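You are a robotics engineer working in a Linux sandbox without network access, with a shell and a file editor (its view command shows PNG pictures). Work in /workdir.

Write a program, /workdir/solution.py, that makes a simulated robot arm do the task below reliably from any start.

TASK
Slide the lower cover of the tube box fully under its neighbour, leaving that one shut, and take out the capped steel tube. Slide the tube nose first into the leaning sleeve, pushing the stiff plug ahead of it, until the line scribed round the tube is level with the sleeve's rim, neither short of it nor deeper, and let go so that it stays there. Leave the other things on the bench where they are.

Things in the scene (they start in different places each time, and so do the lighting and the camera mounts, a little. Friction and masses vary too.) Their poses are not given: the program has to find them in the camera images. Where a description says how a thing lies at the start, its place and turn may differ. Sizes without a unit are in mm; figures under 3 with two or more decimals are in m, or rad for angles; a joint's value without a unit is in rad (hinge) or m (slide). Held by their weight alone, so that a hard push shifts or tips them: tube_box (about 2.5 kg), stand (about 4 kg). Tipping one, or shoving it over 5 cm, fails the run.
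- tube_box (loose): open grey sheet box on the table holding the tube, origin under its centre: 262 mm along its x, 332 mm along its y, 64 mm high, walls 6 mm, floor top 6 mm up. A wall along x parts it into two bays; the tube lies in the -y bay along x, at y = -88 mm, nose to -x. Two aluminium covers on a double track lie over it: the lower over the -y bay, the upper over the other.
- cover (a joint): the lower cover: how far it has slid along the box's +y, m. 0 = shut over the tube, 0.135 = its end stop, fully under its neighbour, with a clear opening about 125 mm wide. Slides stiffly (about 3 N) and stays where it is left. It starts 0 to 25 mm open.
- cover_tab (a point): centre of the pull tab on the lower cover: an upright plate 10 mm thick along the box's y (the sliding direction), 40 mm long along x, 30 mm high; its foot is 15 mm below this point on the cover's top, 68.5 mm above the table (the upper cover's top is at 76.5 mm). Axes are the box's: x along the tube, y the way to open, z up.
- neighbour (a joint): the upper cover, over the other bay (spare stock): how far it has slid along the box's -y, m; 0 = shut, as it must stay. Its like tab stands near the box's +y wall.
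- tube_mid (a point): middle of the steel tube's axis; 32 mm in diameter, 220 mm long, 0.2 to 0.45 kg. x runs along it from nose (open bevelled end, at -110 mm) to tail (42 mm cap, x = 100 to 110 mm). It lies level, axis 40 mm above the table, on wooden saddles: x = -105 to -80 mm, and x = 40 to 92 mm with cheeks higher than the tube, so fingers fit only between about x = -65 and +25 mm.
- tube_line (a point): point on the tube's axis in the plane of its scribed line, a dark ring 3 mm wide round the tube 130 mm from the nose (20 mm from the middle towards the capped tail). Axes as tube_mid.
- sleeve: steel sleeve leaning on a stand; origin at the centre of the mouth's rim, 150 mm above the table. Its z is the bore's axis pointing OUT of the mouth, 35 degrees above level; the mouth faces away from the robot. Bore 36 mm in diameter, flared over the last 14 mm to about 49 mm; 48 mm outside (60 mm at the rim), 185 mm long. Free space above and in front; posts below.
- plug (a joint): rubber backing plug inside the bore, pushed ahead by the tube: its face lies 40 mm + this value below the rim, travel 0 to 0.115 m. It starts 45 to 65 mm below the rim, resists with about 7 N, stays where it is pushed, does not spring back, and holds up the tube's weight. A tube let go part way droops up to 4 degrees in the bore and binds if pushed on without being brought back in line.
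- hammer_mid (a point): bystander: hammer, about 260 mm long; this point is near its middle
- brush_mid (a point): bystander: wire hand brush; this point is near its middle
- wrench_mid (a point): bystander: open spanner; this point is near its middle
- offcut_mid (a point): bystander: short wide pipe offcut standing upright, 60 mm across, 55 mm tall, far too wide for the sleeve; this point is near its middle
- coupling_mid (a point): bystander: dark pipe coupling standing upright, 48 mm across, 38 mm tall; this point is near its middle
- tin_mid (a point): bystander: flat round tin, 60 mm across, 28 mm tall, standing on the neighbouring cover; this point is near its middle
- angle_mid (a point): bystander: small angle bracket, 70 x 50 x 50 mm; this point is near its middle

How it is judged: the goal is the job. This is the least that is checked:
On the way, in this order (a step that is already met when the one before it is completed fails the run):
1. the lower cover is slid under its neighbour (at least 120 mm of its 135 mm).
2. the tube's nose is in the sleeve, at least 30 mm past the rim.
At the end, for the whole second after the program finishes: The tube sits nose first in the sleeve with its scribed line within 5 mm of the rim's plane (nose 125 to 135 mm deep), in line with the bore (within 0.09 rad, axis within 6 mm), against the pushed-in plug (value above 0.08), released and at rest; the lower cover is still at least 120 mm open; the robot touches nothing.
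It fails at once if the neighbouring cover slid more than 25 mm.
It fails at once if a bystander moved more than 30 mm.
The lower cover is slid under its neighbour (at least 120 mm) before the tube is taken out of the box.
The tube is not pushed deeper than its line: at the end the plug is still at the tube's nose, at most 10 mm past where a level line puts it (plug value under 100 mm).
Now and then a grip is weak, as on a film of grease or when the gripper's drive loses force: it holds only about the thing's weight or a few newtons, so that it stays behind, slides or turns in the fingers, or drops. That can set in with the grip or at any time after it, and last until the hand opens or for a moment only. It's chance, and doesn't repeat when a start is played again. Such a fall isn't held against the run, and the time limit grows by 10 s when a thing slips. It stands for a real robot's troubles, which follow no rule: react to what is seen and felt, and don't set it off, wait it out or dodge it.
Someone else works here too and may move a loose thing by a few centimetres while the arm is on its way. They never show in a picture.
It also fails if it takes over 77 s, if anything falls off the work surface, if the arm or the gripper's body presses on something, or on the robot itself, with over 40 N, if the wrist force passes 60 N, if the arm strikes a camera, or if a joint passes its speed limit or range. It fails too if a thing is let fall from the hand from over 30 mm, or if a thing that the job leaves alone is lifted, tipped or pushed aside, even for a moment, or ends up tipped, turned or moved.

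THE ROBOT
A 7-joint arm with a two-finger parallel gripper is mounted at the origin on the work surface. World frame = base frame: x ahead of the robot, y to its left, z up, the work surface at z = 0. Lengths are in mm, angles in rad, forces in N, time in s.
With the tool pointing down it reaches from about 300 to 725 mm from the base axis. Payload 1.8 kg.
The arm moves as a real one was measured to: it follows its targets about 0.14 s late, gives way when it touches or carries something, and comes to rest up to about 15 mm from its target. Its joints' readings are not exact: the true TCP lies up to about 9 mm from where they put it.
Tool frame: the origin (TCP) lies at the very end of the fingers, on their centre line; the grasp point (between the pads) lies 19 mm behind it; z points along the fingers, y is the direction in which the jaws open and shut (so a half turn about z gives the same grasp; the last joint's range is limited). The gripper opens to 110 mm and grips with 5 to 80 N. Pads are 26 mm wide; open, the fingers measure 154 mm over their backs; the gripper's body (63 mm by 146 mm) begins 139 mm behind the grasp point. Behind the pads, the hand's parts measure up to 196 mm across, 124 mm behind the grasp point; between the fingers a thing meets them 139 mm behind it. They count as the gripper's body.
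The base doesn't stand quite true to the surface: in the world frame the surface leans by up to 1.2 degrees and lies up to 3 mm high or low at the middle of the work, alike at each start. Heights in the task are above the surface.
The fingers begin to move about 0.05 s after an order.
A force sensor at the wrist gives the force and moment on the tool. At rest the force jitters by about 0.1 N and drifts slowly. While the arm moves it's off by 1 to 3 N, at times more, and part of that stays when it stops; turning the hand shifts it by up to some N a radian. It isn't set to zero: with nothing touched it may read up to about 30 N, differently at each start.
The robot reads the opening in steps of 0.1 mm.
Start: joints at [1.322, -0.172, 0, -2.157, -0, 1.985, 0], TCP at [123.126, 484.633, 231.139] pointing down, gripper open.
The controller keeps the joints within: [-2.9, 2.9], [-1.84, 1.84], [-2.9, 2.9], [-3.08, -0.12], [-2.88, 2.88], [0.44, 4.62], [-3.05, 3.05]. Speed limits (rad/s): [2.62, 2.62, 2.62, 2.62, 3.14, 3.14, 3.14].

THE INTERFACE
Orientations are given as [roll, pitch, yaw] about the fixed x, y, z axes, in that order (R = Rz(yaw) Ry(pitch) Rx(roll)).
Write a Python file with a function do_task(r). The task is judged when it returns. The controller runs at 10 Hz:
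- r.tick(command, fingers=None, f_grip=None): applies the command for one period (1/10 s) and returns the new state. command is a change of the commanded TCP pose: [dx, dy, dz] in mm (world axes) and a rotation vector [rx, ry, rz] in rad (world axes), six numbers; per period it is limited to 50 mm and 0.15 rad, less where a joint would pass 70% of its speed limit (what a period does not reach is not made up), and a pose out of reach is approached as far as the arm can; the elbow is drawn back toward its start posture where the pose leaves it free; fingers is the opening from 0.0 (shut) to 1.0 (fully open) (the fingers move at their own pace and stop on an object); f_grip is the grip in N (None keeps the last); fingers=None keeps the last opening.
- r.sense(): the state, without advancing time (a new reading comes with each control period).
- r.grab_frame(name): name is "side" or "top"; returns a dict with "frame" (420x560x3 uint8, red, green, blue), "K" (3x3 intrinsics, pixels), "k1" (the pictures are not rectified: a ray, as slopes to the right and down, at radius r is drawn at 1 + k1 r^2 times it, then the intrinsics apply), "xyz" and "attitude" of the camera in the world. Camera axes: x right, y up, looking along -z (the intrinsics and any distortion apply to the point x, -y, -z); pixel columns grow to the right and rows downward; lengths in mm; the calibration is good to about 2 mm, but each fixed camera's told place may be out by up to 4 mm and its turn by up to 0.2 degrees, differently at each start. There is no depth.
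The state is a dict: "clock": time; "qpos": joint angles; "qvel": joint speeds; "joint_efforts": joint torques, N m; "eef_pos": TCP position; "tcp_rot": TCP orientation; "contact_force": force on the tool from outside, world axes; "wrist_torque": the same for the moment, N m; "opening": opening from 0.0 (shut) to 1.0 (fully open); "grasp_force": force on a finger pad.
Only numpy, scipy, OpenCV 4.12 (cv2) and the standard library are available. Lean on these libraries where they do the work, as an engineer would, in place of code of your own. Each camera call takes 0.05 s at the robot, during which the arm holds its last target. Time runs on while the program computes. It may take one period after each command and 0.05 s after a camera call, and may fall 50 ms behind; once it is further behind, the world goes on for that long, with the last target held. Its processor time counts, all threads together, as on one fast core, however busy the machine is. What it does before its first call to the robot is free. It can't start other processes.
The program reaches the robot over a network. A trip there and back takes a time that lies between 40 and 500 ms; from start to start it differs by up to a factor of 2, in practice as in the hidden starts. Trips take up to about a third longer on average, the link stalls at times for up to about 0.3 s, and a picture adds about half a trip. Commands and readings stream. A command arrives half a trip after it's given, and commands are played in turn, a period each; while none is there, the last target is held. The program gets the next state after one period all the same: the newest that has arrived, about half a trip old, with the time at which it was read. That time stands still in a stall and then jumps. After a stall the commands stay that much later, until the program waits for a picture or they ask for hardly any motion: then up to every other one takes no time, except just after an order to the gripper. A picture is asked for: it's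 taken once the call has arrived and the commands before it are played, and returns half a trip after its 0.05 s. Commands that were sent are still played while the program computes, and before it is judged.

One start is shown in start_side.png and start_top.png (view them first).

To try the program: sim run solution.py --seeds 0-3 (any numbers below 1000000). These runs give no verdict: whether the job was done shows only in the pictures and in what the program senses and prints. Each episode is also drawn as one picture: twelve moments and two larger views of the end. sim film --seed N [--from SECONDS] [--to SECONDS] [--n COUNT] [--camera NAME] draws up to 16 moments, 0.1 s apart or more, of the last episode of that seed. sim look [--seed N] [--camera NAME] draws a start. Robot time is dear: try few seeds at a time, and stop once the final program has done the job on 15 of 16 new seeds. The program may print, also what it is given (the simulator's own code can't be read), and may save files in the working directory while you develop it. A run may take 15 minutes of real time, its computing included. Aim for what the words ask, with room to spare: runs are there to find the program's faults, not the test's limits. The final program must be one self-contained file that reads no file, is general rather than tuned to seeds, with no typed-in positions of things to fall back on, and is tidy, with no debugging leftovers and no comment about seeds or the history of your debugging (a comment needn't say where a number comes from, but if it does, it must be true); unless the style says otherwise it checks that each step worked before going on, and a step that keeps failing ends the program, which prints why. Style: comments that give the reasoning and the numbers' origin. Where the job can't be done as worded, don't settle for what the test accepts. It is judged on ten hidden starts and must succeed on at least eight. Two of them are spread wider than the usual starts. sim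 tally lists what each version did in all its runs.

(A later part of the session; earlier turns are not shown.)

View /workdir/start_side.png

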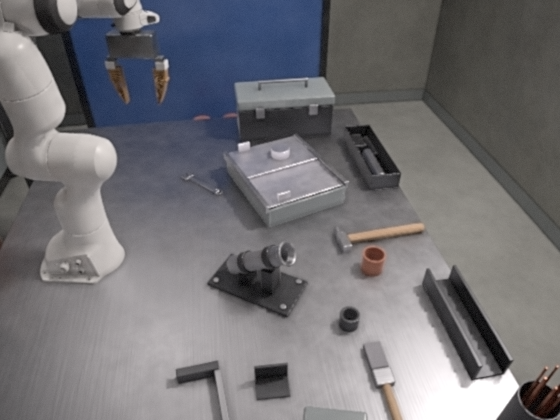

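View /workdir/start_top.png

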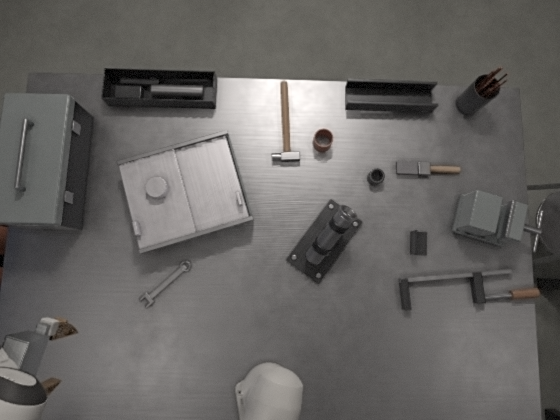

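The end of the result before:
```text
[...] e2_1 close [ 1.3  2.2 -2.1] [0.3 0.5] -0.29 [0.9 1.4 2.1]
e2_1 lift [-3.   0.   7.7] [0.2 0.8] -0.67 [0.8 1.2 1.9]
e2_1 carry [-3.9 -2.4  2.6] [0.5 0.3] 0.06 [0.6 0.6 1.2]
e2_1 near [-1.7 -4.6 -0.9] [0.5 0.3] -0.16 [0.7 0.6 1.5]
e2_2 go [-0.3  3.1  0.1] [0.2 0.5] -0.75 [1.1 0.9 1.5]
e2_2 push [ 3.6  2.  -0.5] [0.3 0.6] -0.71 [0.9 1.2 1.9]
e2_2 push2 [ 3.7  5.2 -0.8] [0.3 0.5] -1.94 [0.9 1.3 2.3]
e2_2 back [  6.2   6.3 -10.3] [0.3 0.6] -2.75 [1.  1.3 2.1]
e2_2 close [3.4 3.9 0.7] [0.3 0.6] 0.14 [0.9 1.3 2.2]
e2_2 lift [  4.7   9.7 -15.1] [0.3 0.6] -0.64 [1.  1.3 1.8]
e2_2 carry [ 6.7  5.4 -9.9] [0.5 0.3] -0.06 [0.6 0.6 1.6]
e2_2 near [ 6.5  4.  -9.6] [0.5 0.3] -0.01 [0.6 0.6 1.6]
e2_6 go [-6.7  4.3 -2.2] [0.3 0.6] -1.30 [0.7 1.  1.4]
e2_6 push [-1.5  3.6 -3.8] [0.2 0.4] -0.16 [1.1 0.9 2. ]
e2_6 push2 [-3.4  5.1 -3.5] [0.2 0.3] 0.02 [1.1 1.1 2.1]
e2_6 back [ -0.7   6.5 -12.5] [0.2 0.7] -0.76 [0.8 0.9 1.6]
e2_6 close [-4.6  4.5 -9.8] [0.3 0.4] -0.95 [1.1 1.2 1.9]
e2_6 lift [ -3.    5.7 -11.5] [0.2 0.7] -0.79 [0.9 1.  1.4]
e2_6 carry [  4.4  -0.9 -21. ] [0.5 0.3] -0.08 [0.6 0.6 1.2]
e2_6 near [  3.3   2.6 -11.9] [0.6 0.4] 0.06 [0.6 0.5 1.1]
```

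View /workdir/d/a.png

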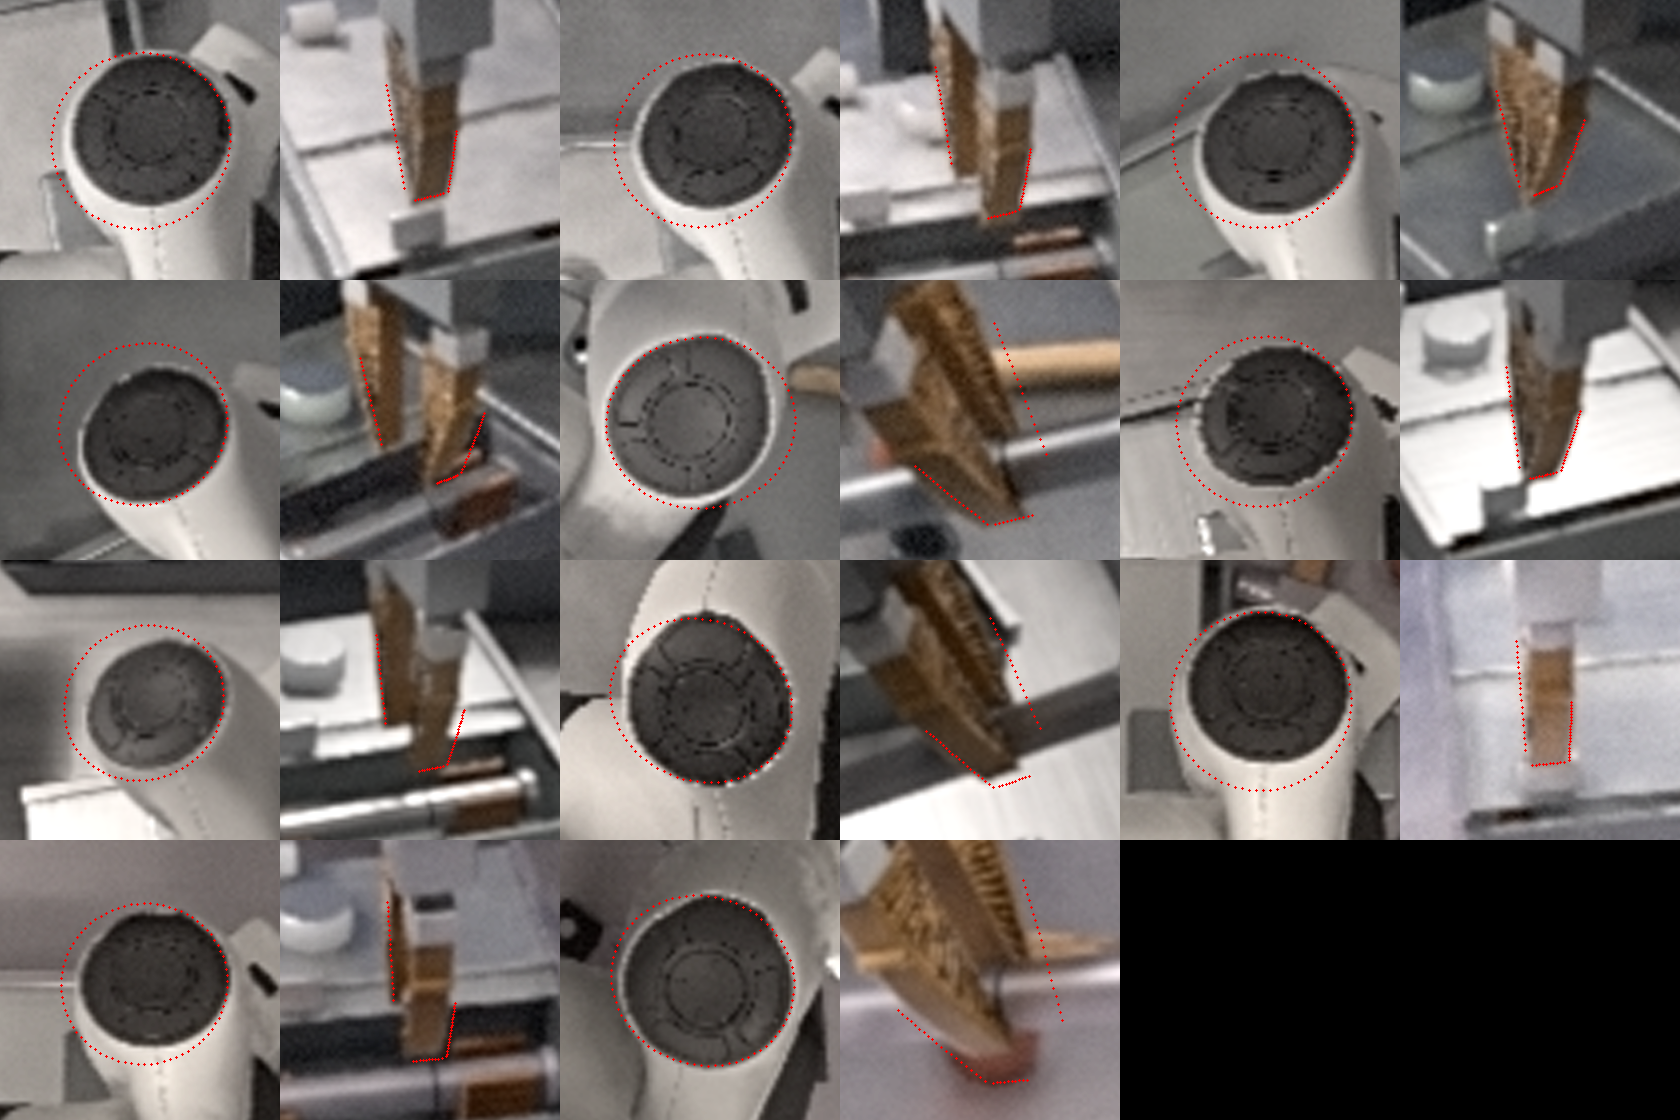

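```bash
cd /workdir; cat > p1.py <<'E'
"""Open the tube box, take out the tube and seat it in the leaning sleeve up to its line.

Things are found by fitting edge models of them to the two camera pictures. The tube is
always measured in the same pictures as the sleeve, so that the errors of the cameras and
of the joint readings drop out of the insertion. Units are mm, rad, N and s.
"""
import copy
from functools import cached_property

import cv2
import numpy as np
from scipy.spatial.transform import Rotation as Rot

X, Y, Z = np.eye(3)
TOP, SIDE = 0, 1

# The bench's lean is alike at each start. It was measured by a stereo fit of box and stand.
TABLE_R = Rot.from_rotvec(np.radians([0.8, -0.17, 0])).as_matrix()
TABLE_P = np.array([500, 0, -1.9]) - TABLE_R @ [500, 0, 0]

# The stand's frame lies on the bench under the mouth, with x the way the mouth faces.
MOUTH = np.array([0, 0, 150.0])
BORE = np.array([np.cos(np.radians(35)), 0, np.sin(np.radians(35))])
HALF_TUBE = 110.0
LINE_DEPTH = 130.0


class Failure(Exception):
    """A step that cannot be done; the message says why."""


class Dropped(Exception):
    """The tube has left the fingers."""


# ---------------------------------------------------------------- geometry

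def unit(v):
    return v / np.linalg.norm(v, axis=-1, keepdims=True)


def rot_z(angle):
    c, s = np.cos(angle), np.sin(angle)
    return np.array([[c, -s, 0], [s, c, 0], [0, 0, 1]])


def on_table(pose):
    """World rotation and origin of a thing that stands on the bench at (x, y, yaw)."""
    return TABLE_R @ rot_z(pose[2]), TABLE_P + TABLE_R @ [pose[0], pose[1], 0]


def height(point):
    return (point - TABLE_P) @ TABLE_R[:, 2]


def heading(yaw, rise):
    """Unit vectors turned from x by yaw about z, and raised towards z by rise."""
    return np.stack([np.cos(rise) * np.cos(yaw), np.cos(rise) * np.sin(yaw), np.sin(rise)], -1)


def hand_across(axis):
    """Tool rotation with x along a tube (nose to tail), jaws level and fingers downward."""
    jaws = unit(np.cross(axis, TABLE_R[:, 2]))
    return np.column_stack([axis, jaws, np.cross(axis, jaws)])


def grid(*ranges):
    return np.stack(np.meshgrid(*ranges), -1).reshape(-1, len(ranges)).astype(float)


# ---------------------------------------------------------------- pictures and edge fitting

class View:
    """A calibrated picture. Brightness is logarithmic, so that contrast ignores the lighting."""

    DIRECTIONS = 12

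    def __init__(self, shot):
        self.rgb = shot["frame"].astype(np.float32) + 12    # the offset quiets noise in the dark
        self.grey = np.log(self.rgb.mean(2))
        K = np.asarray(shot["K"])
        self.focal, self.centre, self.k1 = np.diag(K)[:2], K[:2, 2], shot["k1"]
        self.pos = np.array(shot["xyz"], float)
        self.R = Rot.from_euler("xyz", shot["attitude"]).as_matrix() * [1, -1, -1]

    def altered(self, shift=0.0, grey=None):
        """The same view with its camera's place corrected, or with another picture."""
        view = copy.copy(self)
        view.pos = self.pos - shift
        if grey is not None:
            view.grey = grey
            view.__dict__.pop("edge_maps", None)
        return view

    def project(self, points):
        q = (points - self.pos) @ self.R
        u = q[..., :2] / q[..., 2:]
        r2 = u[..., :1] ** 2 + u[..., 1:] ** 2
        return u * (1 + self.k1 * r2) * self.focal + self.centre

    def sample(self, pixels):
        where = pixels.reshape(-1, pixels.shape[-2], 2).astype(np.float32)
        values = cv2.remap(self.grey, where, None, cv2.INTER_CUBIC, borderMode=cv2.BORDER_REPLICATE)
        return values.reshape(pixels.shape[:-1])

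    def plan(self, z, xs, ys):
        """The picture laid out on the plane z above the bench; rows are x, columns y."""
        points = np.stack(np.broadcast_arrays(xs[:, None], ys[None], z), -1)
        return self.sample(self.project(points @ TABLE_R.T + TABLE_P))

    @cached_property
    def edge_maps(self):
        """For each direction, how plainly an edge runs that way within a pixel or two."""
        v, u = np.mgrid[-5:6, -5:6]
        maps = []
        for angle in np.arange(self.DIRECTIONS) * np.pi / self.DIRECTIONS:
            along = u * np.cos(angle) + v * np.sin(angle)
            across = v * np.cos(angle) - u * np.sin(angle)
            kernel = across * np.exp(-across ** 2 / 1.5 - along ** 2 / 12)
            step = cv2.filter2D(self.grey, -1, (kernel / abs(kernel).sum()).astype(np.float32))
            maps.append(np.tanh(abs(step) / 0.05))
        # Texture answers in all directions, a true edge in one: discount the crosswise answer.
        half = self.DIRECTIONS // 2
        return np.stack([cv2.GaussianBlur(m - 0.5 * maps[k - half], (0, 0), 1.0)
                         for k, m in enumerate(maps)])


class Edges:
    """A model's visible edges, cut into short strokes of five points each.

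    `bright` points to a stroke's brighter side, and is zero where the lighting decides that.
    """

    POINTS, MID = 5, 2

    def __init__(self):
        self.points = np.zeros((0, self.POINTS, 3))
        self.bright = np.zeros((0, 3))
        self.weight = np.zeros(0)

    def _steps(self, n):
        return ((np.arange(n * self.POINTS) + 0.5) / (n * self.POINTS)).reshape(n, self.POINTS, 1)

    def _add(self, points, bright, weight):
        self.points = np.concatenate([self.points, points])
        self.bright = np.concatenate([self.bright, np.broadcast_to(bright, (len(points), 3))])
        self.weight = np.append(self.weight, np.full(len(points), weight))

    def line(self, a, b, n, bright=0.0, weight=1.0):
        t = self._steps(n)
        self._add(np.asarray(a) * (1 - t) + np.asarray(b) * t, bright, weight)

    def arc(self, centre, axis, radius, toward, half_angle, n, along=0, outward=0, weight=1.0):
        u = unit(toward - axis * (toward @ axis))
        angle = (2 * self._steps(n) - 1) * half_angle
        spokes = np.cos(angle) * u + np.sin(angle) * np.cross(axis, u)
        self._add(centre + radius * spokes, along * axis + outward * spokes[:, self.MID], weight)

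    def flanks(self, origin, axis, radius, start, end, eye, n):
        """The two outlines of a cylinder."""
        side = radius * unit(np.cross(axis, eye - origin))
        for offset in (side, -side):
            self.line(origin + start * axis + offset, origin + end * axis + offset, n)


def match(view, points, bright, reach):
    """Find the edge within `reach` pixels of each stroke: its pixel, normal and trust (0..1)."""
    pixels = view.project(points)
    normals = unit(np.gradient(pixels, axis=1) + 1e-9)[..., ::-1] * [1, -1]
    offsets = np.arange(-reach - 1, reach + 1.01, 0.5)
    profile = view.sample(pixels[:, :, None] + normals[:, :, None] * offsets[:, None]).mean(1)
    slope, offsets = profile[:, 2:] - profile[:, :-2], offsets[2:-2]
    pixel, normal = pixels[:, Edges.MID], normals[:, Edges.MID]
    to_bright = view.project(points[:, Edges.MID] + bright) - pixel
    sign = np.sign((to_bright * normal).sum(1).round(6))[:, None]
    slope = np.where(sign == 0, abs(slope), slope * sign)

    before, here, after = slope[:, :-2], slope[:, 1:-1], slope[:, 2:]
    peaks = np.where((here >= before) & (here > after), here, 0)
    best = np.argmax(peaks * np.exp(-0.5 * (offsets / (0.6 * reach)) ** 2), 1)
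    at = np.arange(len(best)), best
    bend = np.minimum(before[at] - 2 * here[at] + after[at], -1e-9)
    distance = offsets[best] + 0.25 * np.clip((before[at] - after[at]) / bend, -1, 1)
    trust = np.clip((peaks[at] - 0.012) / 0.06, 0, 1)     # about 1% per pixel is only noise
    return pixel + normal * distance[:, None], normal, trust


def fit(views, model, place, start, spread, reaches=(4, 3, 2, 1.5), visible=None):
    """Robust Gauss-Newton fit of an edge model, matching its edges anew at each reach.

    place(x, i) is the model's rotation and origin for view i, model(eye) its edges as seen
    from a point in its own frame, and spread how far x may be from start. Returns x, the
    share of the visible edges that was found (mean of the views), and x's covariance.
    """
    x, prior = np.array(start, float), np.asarray(spread, float) ** -2
    for reach in reaches:
        found, weights, totals = [], [], []
        for i, view in enumerate(views):
            R, origin = place(x, i)
            edges = model((view.pos - origin) @ R)
            points = edges.points @ R.T + origin
            pixel, normal, trust = match(view, points, edges.bright @ R.T, reach)
            weight = edges.weight * (visible(points[:, Edges.MID], view.pos) if visible else 1)
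            found.append((edges.points[:, Edges.MID], pixel, normal))
            weights.append(weight * trust)
            totals.append(weight.sum() + 2)                 # a few strokes alone prove little

        def misses(x):
            out = []
            for i, (middles, pixel, normal) in enumerate(found):
                R, origin = place(x, i)
                out.append(((views[i].project(middles @ R.T + origin) - pixel) * normal).sum(1))
            return np.concatenate(out)

        miss, weight, step = misses(x), np.concatenate(weights), np.zeros(len(x))
        J = np.column_stack([(misses(x + d) - miss) / 1e-3 for d in 1e-3 * np.eye(len(x))])
        for _ in range(5):                                  # Cauchy weights; edges good to 0.7 px
            w = weight / (1 + ((miss + J @ step) / max(0.5, 0.3 * reach)) ** 2) / 0.7 ** 2
            information = J.T @ (J * w[:, None]) + np.diag(prior)
            step = -np.linalg.solve(information, J.T @ (w * miss) + (x - start) * prior)
        x = x + step
    agreeing = weight * np.exp(-0.5 * ((miss + J @ step) / 0.7) ** 2)
    share = agreeing @ np.repeat(1 / np.array(totals), [len(w) for w in weights]) / len(views)
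    return x, share, np.linalg.inv(information)


def search(views, edges, z, centre, reach, yaws, keep):
    """The best poses (x, y, yaw) of a model's level edges near height z, on a 4 mm grid."""
    cell = 4.0
    level = (abs(edges.points[..., 2] - z) < 12).all(1)
    points, bright, weight = edges.points[level], edges.bright[level], edges.weight[level]
    extent = abs(points[:, -1] - points[:, 0])
    across = (extent[:, 0] > extent[:, 1]).astype(int)      # the axis that crosses the stroke
    signs = np.sign(bright[np.arange(len(across)), across])
    length = int(np.median(extent.max(1)) / cell) | 1
    cells = np.rint(points[:, Edges.MID, :2] / cell).astype(int)
    n, pad = int(reach / cell), abs(cells).max() + 1
    span = np.arange(-n - pad, n + pad + 1) * cell
    plans = [cv2.GaussianBlur(view.plan(z, centre[0] + span, centre[1] + span), (0, 0), 0.6)
             for view in views]
    results = []
    for yaw in yaws:
        turn = cv2.getRotationMatrix2D((float(n + pad),) * 2, -np.degrees(yaw), 1)
        maps = {(axis, sign): 0 for axis in (0, 1) for sign in (-1, 0, 1)}
        for plan in plans:
            turned = cv2.warpAffine(plan, turn, plan.shape, borderMode=cv2.BORDER_REPLICATE)
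            for axis, window in enumerate([(length, 1), (1, length)]):
                step = np.tanh(cv2.blur(cv2.Sobel(turned, -1, axis, 1 - axis, ksize=1), window) / 0.06)
                for sign in (-1, 0, 1):
                    maps[axis, sign] = maps[axis, sign] + (sign * step if sign else abs(step))
        total = np.zeros((2 * n, 2 * n), np.float32)
        for (i, j), axis, sign, w in zip(cells + pad, across, signs, weight):
            cv2.scaleAdd(maps[axis, sign][i:i + 2 * n, j:j + 2 * n], w, total, total)
        for _ in range(2):
            _, score, _, (j, i) = cv2.minMaxLoc(total)
            cv2.circle(total, (j, i), 3, 0, -1)
            results.append((score, *(centre + rot_z(yaw)[:2, :2] @ [i - n, j - n] * cell), yaw))
    return np.array(sorted(results, reverse=True)[:keep])[:, 1:]


# ---------------------------------------------------------------- box and stand
# Sizes that the task does not give were fitted to the pictures of many starts.

def box_edges(eye):
    edges = Edges()
    for side in (-1, 1):                                                    # the two tracks
        edges.line([side * 138.4, -166, 78], [side * 138.4, 166, 78], 8)
        edges.line([side * 125.1, -150, 78], [side * 125.1, 166, 78], 8)
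    edges.line([-120, 162.4, 76.5], [120, 162.4, 76.5], 6)                  # upper cover, far edge
    edges.line([-120, -0.5, 72], [120, -0.5, 72], 6, bright=Y, weight=2)    # its shadowed near edge
    edges.line([-125, -162, 65], [125, -162, 65], 6)                        # top of the near wall
    edges.line([-88, 155, 106.5], [-52, 155, 106.5], 1)                     # the upper cover's tab
    if eye[2] < -1.5 * eye[1]:                                              # seen from low in front
        edges.line([-125, -166, -1], [125, -166, -1], 6)
        for side in (-1, 1):
            edges.line([side * 131, -166, 3], [side * 131, -166, 60], 2)
            edges.line([side * 20 - 70.5, 145, 80], [side * 20 - 70.5, 145, 106], 1)
    return edges


def stand_edges(eye):
    edges = Edges()
    middle, half_length, half_width, thickness = -85.5, 114.5, 59.5, 9.1    # the dark base plate
    for side in (-1, 1):
        # Where a side of the plate faces the camera, its foot is the outline.
        y, z = side * half_width, 0 if side * eye[1] > half_width else thickness
        edges.line([middle - 95, y, z], [middle + 95, y, z], 8, bright=side * Y)
        x, z = middle + side * half_length, 0 if side * (eye[0] - middle) > half_length else thickness
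        edges.line([x, -half_width, z], [x, half_width, z], 4, bright=side * X)
        for end in (-1, 1):                                                 # bright bolt heads
            edges.arc(np.array([middle + end * 95, side * 45, 15.8]), Z, 7.3, X, np.pi, 4, outward=-1)
    sight = eye - MOUTH
    for depth, bright in ((40.5, 1), (61, -1), (125.2, 1), (146.2, -1)):    # two dark clamp bands
        radius = 24.5 if bright * (sight @ BORE) > 0 else 25.3
        edges.arc(MOUTH - depth * BORE, BORE, radius, sight, 1.1, 3, along=bright)
    edges.arc(MOUTH - 185 * BORE, BORE, 24.5, sight, 1.2, 3, along=1)
    edges.arc(MOUTH, BORE, 26.3, -sight, 1.7, 5)
    edges.flanks(MOUTH, BORE, 24.5, -125, -60, eye, 3)
    return edges


class Thing:
    """The box or the stand: its pose on the bench, and each camera's own error around it."""

    def __init__(self, name, model, z, views):
        self.name, self.model, self.z = name, model, z
        self.from_above = model(1200 * Z)

        def place(x, i):
            R, origin = on_table(x)
            return R, origin + x[3 + 3 * i:6 + 3 * i]

        # Search all that the arm can reach. Both things point away from the robot, more or less.
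        guesses = search(views[:1], self.from_above, z, np.array([480, 0]), 560,
                         np.radians(np.arange(-75, 76, 3)), keep=6)
        fits = [fit(views, model, place, np.r_[guess, np.zeros(6)], [50, 50, 0.3] + [3] * 6,
                    (5, 4, 3, 2, 1.5)) for guess in guesses]
        x, share, _ = max(fits, key=lambda f: f[1])
        if share < 0.5:
            raise Failure(f"cannot find the {name}")
        self.pose, self.shifts = x[:3], x[3:].reshape(2, 3)
        self.R, self.origin = on_table(self.pose)

    def at(self, *point):
        return self.origin + self.R @ np.array(point, float)

    def align(self, views):
        """The views, corrected so that both show this thing exactly at its pose."""
        return [view.altered(shift) for view, shift in zip(views, self.shifts)]

    def follow(self, views, visible):
        """Find the thing again, with the arm now in the way. Returns how far it has moved."""
        views = self.align(views)
        guesses = search(views, self.from_above, self.z, self.pose[:2], 90,
                         self.pose[2] + np.radians(np.arange(-24, 25, 3)), keep=3)
        fits = [fit(views, self.model, lambda x, i: on_table(x), guess, [20, 20, 0.2], visible=visible)
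                for guess in [self.pose, *guesses]]
        pose, share, _ = max(fits, key=lambda f: f[1])
        if share < 0.35:
            raise Failure(f"lost sight of the {self.name}")
        moved = np.linalg.norm((pose - self.pose) * [1, 1, 120])
        if moved < 2.5:                     # within the fit's scatter: the clear view was better
            return 0.0
        self.pose = pose
        self.R, self.origin = on_table(pose)
        return moved


def cover_travel(views, box):
    """How far the lower cover is open, from its bright edge over the dark bay; 0 if not seen."""
    view = box.align(views)[SIDE]           # from above, the arm hides the edge
    ys = np.arange(-140, -18, 0.5)
    points = np.stack(np.broadcast_arrays(np.arange(-120.0, 112, 4), ys[:, None], 65), -1)
    rises = np.diff(view.sample(view.project(points @ box.R.T + box.origin)), axis=0)
    rise = np.convolve(np.median(rises, 1), np.ones(5), "same")
    # The edge is the step up nearest to the neighbour: the tube's shine makes others before it.
    last = np.flatnonzero(rise > 0.5 * rise[ys[1:] > -75].max())[-1]
    first = max(last - 16, 0)
    k = first + np.argmax(rise[first:last + 1])
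    return ys[k] + 0.25 + COVER_EDGE if rise[k] > 0.04 else 0.0


COVER_EDGE = 166.0


# ---------------------------------------------------------------- fingers and tube

def finger_thickness(behind_tip):
    return np.interp(behind_tip, [0, 38, 110], [5, 22, 43])


def shut_finger_edges(eye):
    """Outline of the shut fingers in the tool frame, for a picture in which they are bright."""
    edges = Edges()
    across = unit(np.cross(eye, Z))
    across *= np.sign(across[0])
    for side in (-1, 1):
        back = side * np.sign(across[1])
        corners = [[side * 13, back * finger_thickness(d), -d] for d in (0, 38, 70)]
        for a, b in zip(corners, corners[1:]):
            edges.line(a, b, 2, bright=-side * across)
    y = np.sign(eye[1]) * finger_thickness(0)
    edges.line([-11, y, 0], [11, y, 0], 2, bright=-Z, weight=2)
    return edges


def tube_edges(eye):
    """The tube along x, for a frame that has the camera over its z."""
    edges = Edges()
    edges.flanks(0 * X, X, 16, -104, 98, eye, 10)
    edges.flanks(0 * X, X, 21, 100, 110, eye, 1)
    for x in (100, 110):                                                    # the cap
        edges.arc(x * X, X, 21, Z, 1.3, 3, weight=1.5)
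    edges.arc(-110 * X, X, 14, Z, 1.3, 2)                                   # the bevelled nose
    if eye[0] > 0:                          # an end that faces the camera shows its far rim too
        edges.arc(110 * X, X, 21, -Z, 1.3, 3, weight=1.5)
    else:
        edges.arc(-110 * X, X, 14, -Z, 1.3, 2)
    for side in (-1, 1):                    # the scribed line, blurred to two pixels
        edges.arc((20 + 2.3 * side) * X, X, 16, Z, 1.1, 2, along=side)
    return edges


def facing(middle, axis, eye):
    """Frames along tubes, rolled so that z points to the camera."""
    side = unit(np.cross(eye - middle, axis))
    return np.stack([axis, side, np.cross(axis, side)], -1)


def fit_tube(views, layout, guesses, spread, visible=None, keep=6):
    """Rank many guesses on the edge maps and refine the best few.

    layout(x) gives the tube's middle and axis for one row of parameters or many.
    Returns the best parameters and the share of the tube's edges that was found.
    """
    middles, axes = layout(guesses)
    scores = np.zeros(len(guesses))
    for view in views:
        frames = facing(middles, axes, view.pos)
        edges = tube_edges((view.pos - middles.mean(0)) @ frames[len(frames) // 2])
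        a, b = (view.project(edges.points[:, k] @ frames.transpose(0, 2, 1) + middles[:, None])
                for k in (0, -1))
        angle = np.arctan2(b[..., 1] - a[..., 1], b[..., 0] - a[..., 0])
        direction = np.rint(angle / np.pi * View.DIRECTIONS).astype(int) % View.DIRECTIONS
        pixel = np.clip(np.rint((a + b) / 2).astype(int), 0, np.array(view.grey.shape[::-1]) - 1)
        scores += view.edge_maps[direction, pixel[..., 1], pixel[..., 0]] @ edges.weight

    def place(x, i):
        middle, axis = layout(x)
        return facing(middle, axis, views[i].pos), middle

    fits = []
    for _ in range(keep):
        k = np.argmax(scores)
        fits.append(fit(views, tube_edges, place, guesses[k], spread, (3, 2, 1.5), visible))
        apart = np.linalg.norm(middles - middles[k], axis=1) + 100 * np.linalg.norm(axes - axes[k], axis=1)
        scores[apart < 7] = -np.inf
    return max(fits, key=lambda f: f[1])[:2]


def clear_of_hand(pos, R, gap):
    """A test of which points a camera sees past the hand and wrist."""
    def visible(points, eye):
        rays = points[:, None] + unit(eye - points)[:, None] * np.geomspace(3, 600, 40)[:, None]
        x, y, z = np.moveaxis((rays - pos) @ R, -1, 0)
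        x, y, behind = abs(x), abs(y), -z
        fingers = ((behind > -3) & (behind < 160) & (x < 17)
                   & (y > gap / 2) & (y < gap / 2 + finger_thickness(behind) + 3))
        body = (behind > 150) & (behind < 240) & (x < 36) & (y < 80)
        wrist = (behind > 230) & (behind < 440) & (np.hypot(x, y) < 65)
        return ~(fingers | body | wrist).any(1)
    return visible


def tube_in_hand(views, pos, R, visible):
    """The held tube's middle and axis in the tool frame, and the share of it that was seen."""
    def layout(x):
        # x: place along the tube that is gripped, that place's y and z in the tool, pitch, yaw
        axis = heading(x[..., 4], x[..., 3])
        middle = x[..., 1:2] * Y + x[..., 2:3] * Z - x[..., :1] * axis
        return pos + middle @ R.T, axis @ R.T

    # Pads keep the tube square to the jaws, but a weak grip lets it slide and pitch.
    as_gripped = grid(np.arange(-14, 35, 3), np.arange(-9, 10, 3), np.arange(-26, -7, 3),
                      np.radians([-3, 0, 3]), [0])
    slipped = grid(np.arange(-95, 96, 5), [0], [-22, -15, -8], np.radians(np.arange(-130, 131, 2.5)), [0])
    spread = [20, 5, 8, 0.2, 0.012]
    x, share = fit_tube(views, layout, as_gripped, spread, visible)
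    other, other_share = fit_tube(views, layout, slipped, spread, visible)
    if other_share > share + 0.03:
        x, share = other, other_share
    middle, axis = layout(x)
    return (middle - pos) @ R, axis @ R, share


def in_bore(stand, depth, droop=0.0, skew=0.0):
    """Middle and axis of a tube whose nose is `depth` past the rim.

    It tilts about the middle of the length that the straight bore, past the flare, holds.
    """
    depth = np.asarray(depth, float)[..., None]
    pivot = (np.maximum(depth, 14) + 14) / 2
    axis = heading(skew + 0 * droop, np.radians(35) - droop)
    middle = MOUTH - pivot * BORE + (HALF_TUBE - depth + pivot) * axis
    return stand.origin + middle @ stand.R.T, axis @ stand.R.T


def tube_in_sleeve(views, stand, clear):
    """Depth, droop and skew of the tube in the sleeve, and the share of it that was seen."""
    mouth, bore = stand.at(*MOUTH), stand.R @ BORE

    def layout(x):
        middle, axis = in_bore(stand, x[..., 0], x[..., 1], x[..., 2])
        return middle + x[..., 3:] @ hand_across(bore)[:, 1:].T, axis

    def visible(points, eye):               # close to the rim, its edges would be mistaken
        return clear(points, eye) & ((points - mouth) @ bore > 16)

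    guesses = grid(np.arange(16, 150, 2), np.radians(np.arange(-3, 10, 1.5)), np.radians([-2, 0, 2]), [0], [0])
    x, share = fit_tube(stand.align(views), layout, guesses, [20, 0.03, 0.02, 1, 1], visible, keep=8)
    return x[:3], share


def loose_tube(views, before, box):
    """Middle and axis of a tube that lies anywhere, and the share of it that was seen.

    It is sought in what has changed since the first pictures, which rules out the clutter.
    """
    views = box.align(views)
    changes = [view.altered(grey=view.grey - old.grey) for view, old in zip(views, before)]

    def layout(x):
        return x[..., :3], heading(x[..., 3], x[..., 4])

    spots = search(changes[:1], tube_edges(1200 * Z), 0, np.array([480, 0]), 560,
                   np.radians(np.arange(-180, 180, 4)), keep=30)
    candidates, tried = [], []
    for x, y, yaw in spots:
        if len(tried) == 4 or any(np.hypot(x - a, y - b) < 30 for a, b in tried):
            continue
        tried.append((x, y))
        # The top view leaves open how high it lies and leans, and hardly tells its ends apart.
        ground = on_table([x, y, 0])[1]
        ray = views[TOP].pos - ground
        z, slide, turn, rise = grid(np.arange(14, 120, 4), np.arange(-24, 25, 4),
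                                    np.radians([-2, 0, 2, 178, 180, 182]), np.radians(np.arange(-32, 33, 4))).T
        middles = ground + z[:, None] * ray / ray[2] + slide[:, None] * heading(yaw, 0.0)
        above_bench = z - HALF_TUBE * abs(np.sin(rise)) > 8
        candidates.append(np.column_stack([middles, yaw + turn, rise])[above_bench])
    spread = [10, 10, 10, 0.1, 0.1]
    guesses = [fit_tube(changes, layout, rows, spread, keep=3)[0] for rows in candidates]
    guesses.append(np.r_[box.at(0, -88, 40), box.pose[2], 0])               # back on its saddles
    x, share = max((fit_tube(views, layout, guess[None], spread, keep=1) for guess in guesses),
                   key=lambda f: f[1])
    return *layout(x), share
E
cat > t2.py <<'E'
from p1 import *
import p1,pickle,time
cv2.setNumThreads(1)
np.set_printoptions(precision=2,suppress=True,linewidth=200)
def ov(v,R,p,model,h=70,z=3,vis=None,ctr=None):
    e=model((v.pos-p)@R);P=e.points@R.T+p
    if vis:P=P[vis(P[:,2],v.pos)]
    uv=v.project(P).reshape(-1,2);u=v.project(p if ctr is None else ctr).round()
    M=np.array([[z,0,-(u[0]-h)*z],[0,z,-(u[1]-h)*z]],float)
    im=cv2.warpAffine(np.clip(v.rgb[:,:,::-1]-12,0,255).astype(np.uint8),M,(2*h*z,2*h*z),flags=cv2.INTER_CUBIC)
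    im=cv2.normalize(im,None,0,255,cv2.NORM_MINMAX)
    for q in (uv-u+h)*z: cv2.circle(im,tuple(int(a) for a in q.round()),0,(0,0,255),-1)
    return im
def mosaic(ims,n):
    ims=ims+[ims[0]*0]*(-len(ims)%n)
    return np.vstack([np.hstack(ims[i:i+n]) for i in range(0,len(ims),n)])
if __name__=='__main__':
  ims=[]
  for f in('e1','e2_1','e2_2','e2_6'):
    log,pics,_,_=pickle.load(open(f'd/{f}.pkl','rb'))
    V0=[View(a) for a in pics[0][1]];box=Thing('b',box_edges,75,V0);stand=Thing('s',stand_edges,9,V0);print(f,box.pose,stand.pose)
    for t,sh,st in pics[1:]:
        t0=time.process_time()
        V=[View(a) for a in sh];R=Rot.from_euler('xyz',st['tcp_rot']).as_matrix();p=st['eef_pos'];vis=clear_of_hand(p,R,st['opening']*110)
        if t in('go','fix','down','push','push2','hold','back','away','close','lift'):
            print(t,'moved %.1f'%box.follow(V,vis),'cover',cover_travel(V,box),(p-box.origin)@box.R,end=' ')
            if st['opening']<.05:
                v=box.align(V)[1];v=v.altered(grey=np.log(v.rgb[...,0]/v.rgb[...,2]))
                x,sh_,C=fit([v],shut_finger_edges,lambda x,i:(R,p+x),np.zeros(3),[5]*3,(6,4,3,2));print('bias',x@box.R,'%.2f'%sh_,end='')
        else:
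            print(t,'moved %.1f'%stand.follow(V,vis),end=' ');A=stand.align(V)
            if t in('carry','near'):
                m,a,s=tube_in_hand(A,p,R,vis);print(m,np.degrees(a[1:]),'%.2f'%s,end='');m=p+R@m;a=R@a
            else:
                x,s=tube_in_sleeve(V,stand,vis);m,a=in_bore(stand,*x);print('%.1f'%x[0],np.degrees(x[1:]),'%.2f'%s,'hand',(m-p)@R,end='')
            if t in('carry','ins','ins2') or st is pics[-1][2]:ims+=[ov(v,facing(m,a,v.pos),m,tube_edges,60,4,vis) for v in A]
        print(' t=%.2f'%(time.process_time()-t0))
  cv2.imwrite('d/a.png',mosaic(ims[:8]+ims[16:],4))
E
export OMP_NUM_THREADS=1; python3 t2.py
```

View /workdir/d/a.png

```text
e1 [473.38 224.57   0.2 ] [ 465.3  -186.68   -0.61]
fix moved 0.0 cover 0.0 [ -70.23 -185.37  150.24] bias [-2.54  0.75 -0.56] 0.54 t=0.11
down moved 0.0 cover 0.0 [ -65.03 -187.37   86.04] bias [-4.    2.33  0.68] 0.55 t=0.11
hold moved 37.7 cover 129.75 [-65.21 -31.45  85.28] bias [-2.11 -0.81 -1.91] 0.52 t=0.10
back moved 0.0 cover 129.75 [  10.4  -125.8   149.72]  t=0.10
away moved 0.0 cover 129.75 [-202.16   41.3   226.34]  t=0.10
e2_1 [485.3  315.84   0.5 ] [ 554.46 -273.02   -0.45]
go moved 0.0 cover 0.0 [ -67.68 -190.75  140.75] bias [-3.06  2.78  0.03] 0.57 t=0.10
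push moved 0.0 cover 111.25 [-71.52 -56.81  83.29] bias [-1.69  3.89  3.1 ] 0.58 t=0.10
push2 moved 0.0 cover 132.75 [-71.58 -36.71  82.88] bias [-1.21  4.39  4.07] 0.68 t=0.10
back moved 0.0 cover 133.25 [  8.28 -93.48 101.43]  t=0.09
close moved 0.0 cover 133.25 [  9.58 -90.37  23.28]  t=0.10
lift moved 0.0 cover 130.75 [  8.14 -85.82 116.5 ]  t=0.10
carry moved 0.0 [-15.15   1.42 -15.87] [-0.3  -0.62] 0.67 t=0.99
near moved 0.0 [-14.09   0.88 -18.02] [0.07 0.21] 0.65 t=0.89
ins moved 0.0 85.7 [-1.1  -0.48] 0.69 hand [-12.52   0.27 -17.63] t=0.51
rel moved 0.0 87.3 [3.83 0.24] 0.66 hand [-72.72  -1.06 -14.51] t=0.43
regrip moved 0.0 87.8 [ 3.41 -0.88] 0.61 hand [-72.88   0.57 -15.69] t=0.44
ins2 moved 0.0 122.7 [ 2.23 -0.06] 0.61 hand [-71.65  -0.1  -14.22] t=0.49
rel moved 0.0 123.1 [2.42 0.05] 0.62 hand [-68.09   3.55  55.81] t=0.48
e2_2 [548.51 283.56   0.26] [470.73 -97.16  -0.36]
go moved 0.0 cover 0.0 [ -67.83 -190.28  140.33] bias [1.8  0.54 1.14] 0.56 t=0.10
push moved 20.2 cover 129.25 [-72.73 -34.45  80.96] bias [-2.02  0.07 -1.21] 0.43 t=0.10
push2 moved 6.3 cover 128.25 [-72.4  -36.27  81.01] bias [-2.83 -0.87 -2.8 ] 0.56 t=0.09
back moved 0.0 cover 128.75 [  9.95 -74.99  99.05]  t=0.10
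close moved 12.4 cover 128.75 [  9.76 -85.89  27.67]  t=0.10
lift moved 7.5 cover 124.75 [  6.78 -77.34 102.92]  t=0.10
carry moved 0.0 [-14.8   -0.93 -13.39] [0.   2.65] 0.67 t=0.84
near moved 0.0 [-14.78   1.81 -14.98] [-0.15  3.11] 0.61 t=0.78
ins moved 0.0 81.5 [0.04 0.31] 0.60 hand [-10.23  -0.9  -13.94] t=0.44
rel moved 0.0 85.7 [5.05 0.8 ] 0.63 hand [-66.76   0.06 -15.61] t=0.42
regrip moved 0.0 84.8 [2.42 1.52] 0.55 hand [-65.82  -1.21 -16.43] t=0.45
ins2 moved 0.0 121.8 [3.16 1.13] 0.61 hand [-67.4   -0.86 -13.76] t=0.45
rel moved 0.0 119.9 [2.99 0.48] 0.61 hand [-68.11  -6.79  56.34] t=0.45
e2_6 [511.34 159.     0.01] [ 479.3  -252.62   -0.67]
go moved 0.0 cover 0.0 [ -69.43 -192.15  142.42] bias [-4.6   0.72 -0.35] 0.46 t=0.07
push moved 0.0 cover 106.75 [-69.16 -59.29  84.1 ] bias [ 0.5  -0.5  -0.65] 0.37 t=0.06
push2 moved 0.0 cover 131.75 [-68.87 -34.41  85.08] bias [-0.19 -0.3  -0.67] 0.35 t=0.06
back moved 0.0 cover 131.25 [ 12.09 -92.27 101.65]  t=0.05
close moved 0.0 cover 130.75 [ 11.77 -90.19  23.39]  t=0.05
lift moved 0.0 cover 130.25 [ 11.38 -86.92 111.27]  t=0.06
carry moved 0.0 [-13.04   2.44 -17.69] [-0.5   1.89] 0.58 t=0.73
near moved 0.0 [-13.07   1.17 -22.29] [0.05 4.43] 0.60 t=0.82
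ins moved 0.0 87.4 [-0.7  -0.52] 0.64 hand [-10.01   1.21 -15.74] t=0.48
rel moved 0.0 78.4 [3.18 0.06] 0.47 hand [-61.18   0.48 -15.16] t=0.40
regrip moved 0.0 89.0 [ 3.29 -0.11] 0.57 hand [-71.83   0.78 -15.21] t=0.42
ins2 moved 0.0 123.4 [ 3.03 -0.16] 0.61 hand [-71.87   0.64 -13.42] t=0.43
rel moved 0.0 123.4 [ 2.54 -0.27] 0.61 hand [-68.1   -4.39  55.2 ] t=0.39
```

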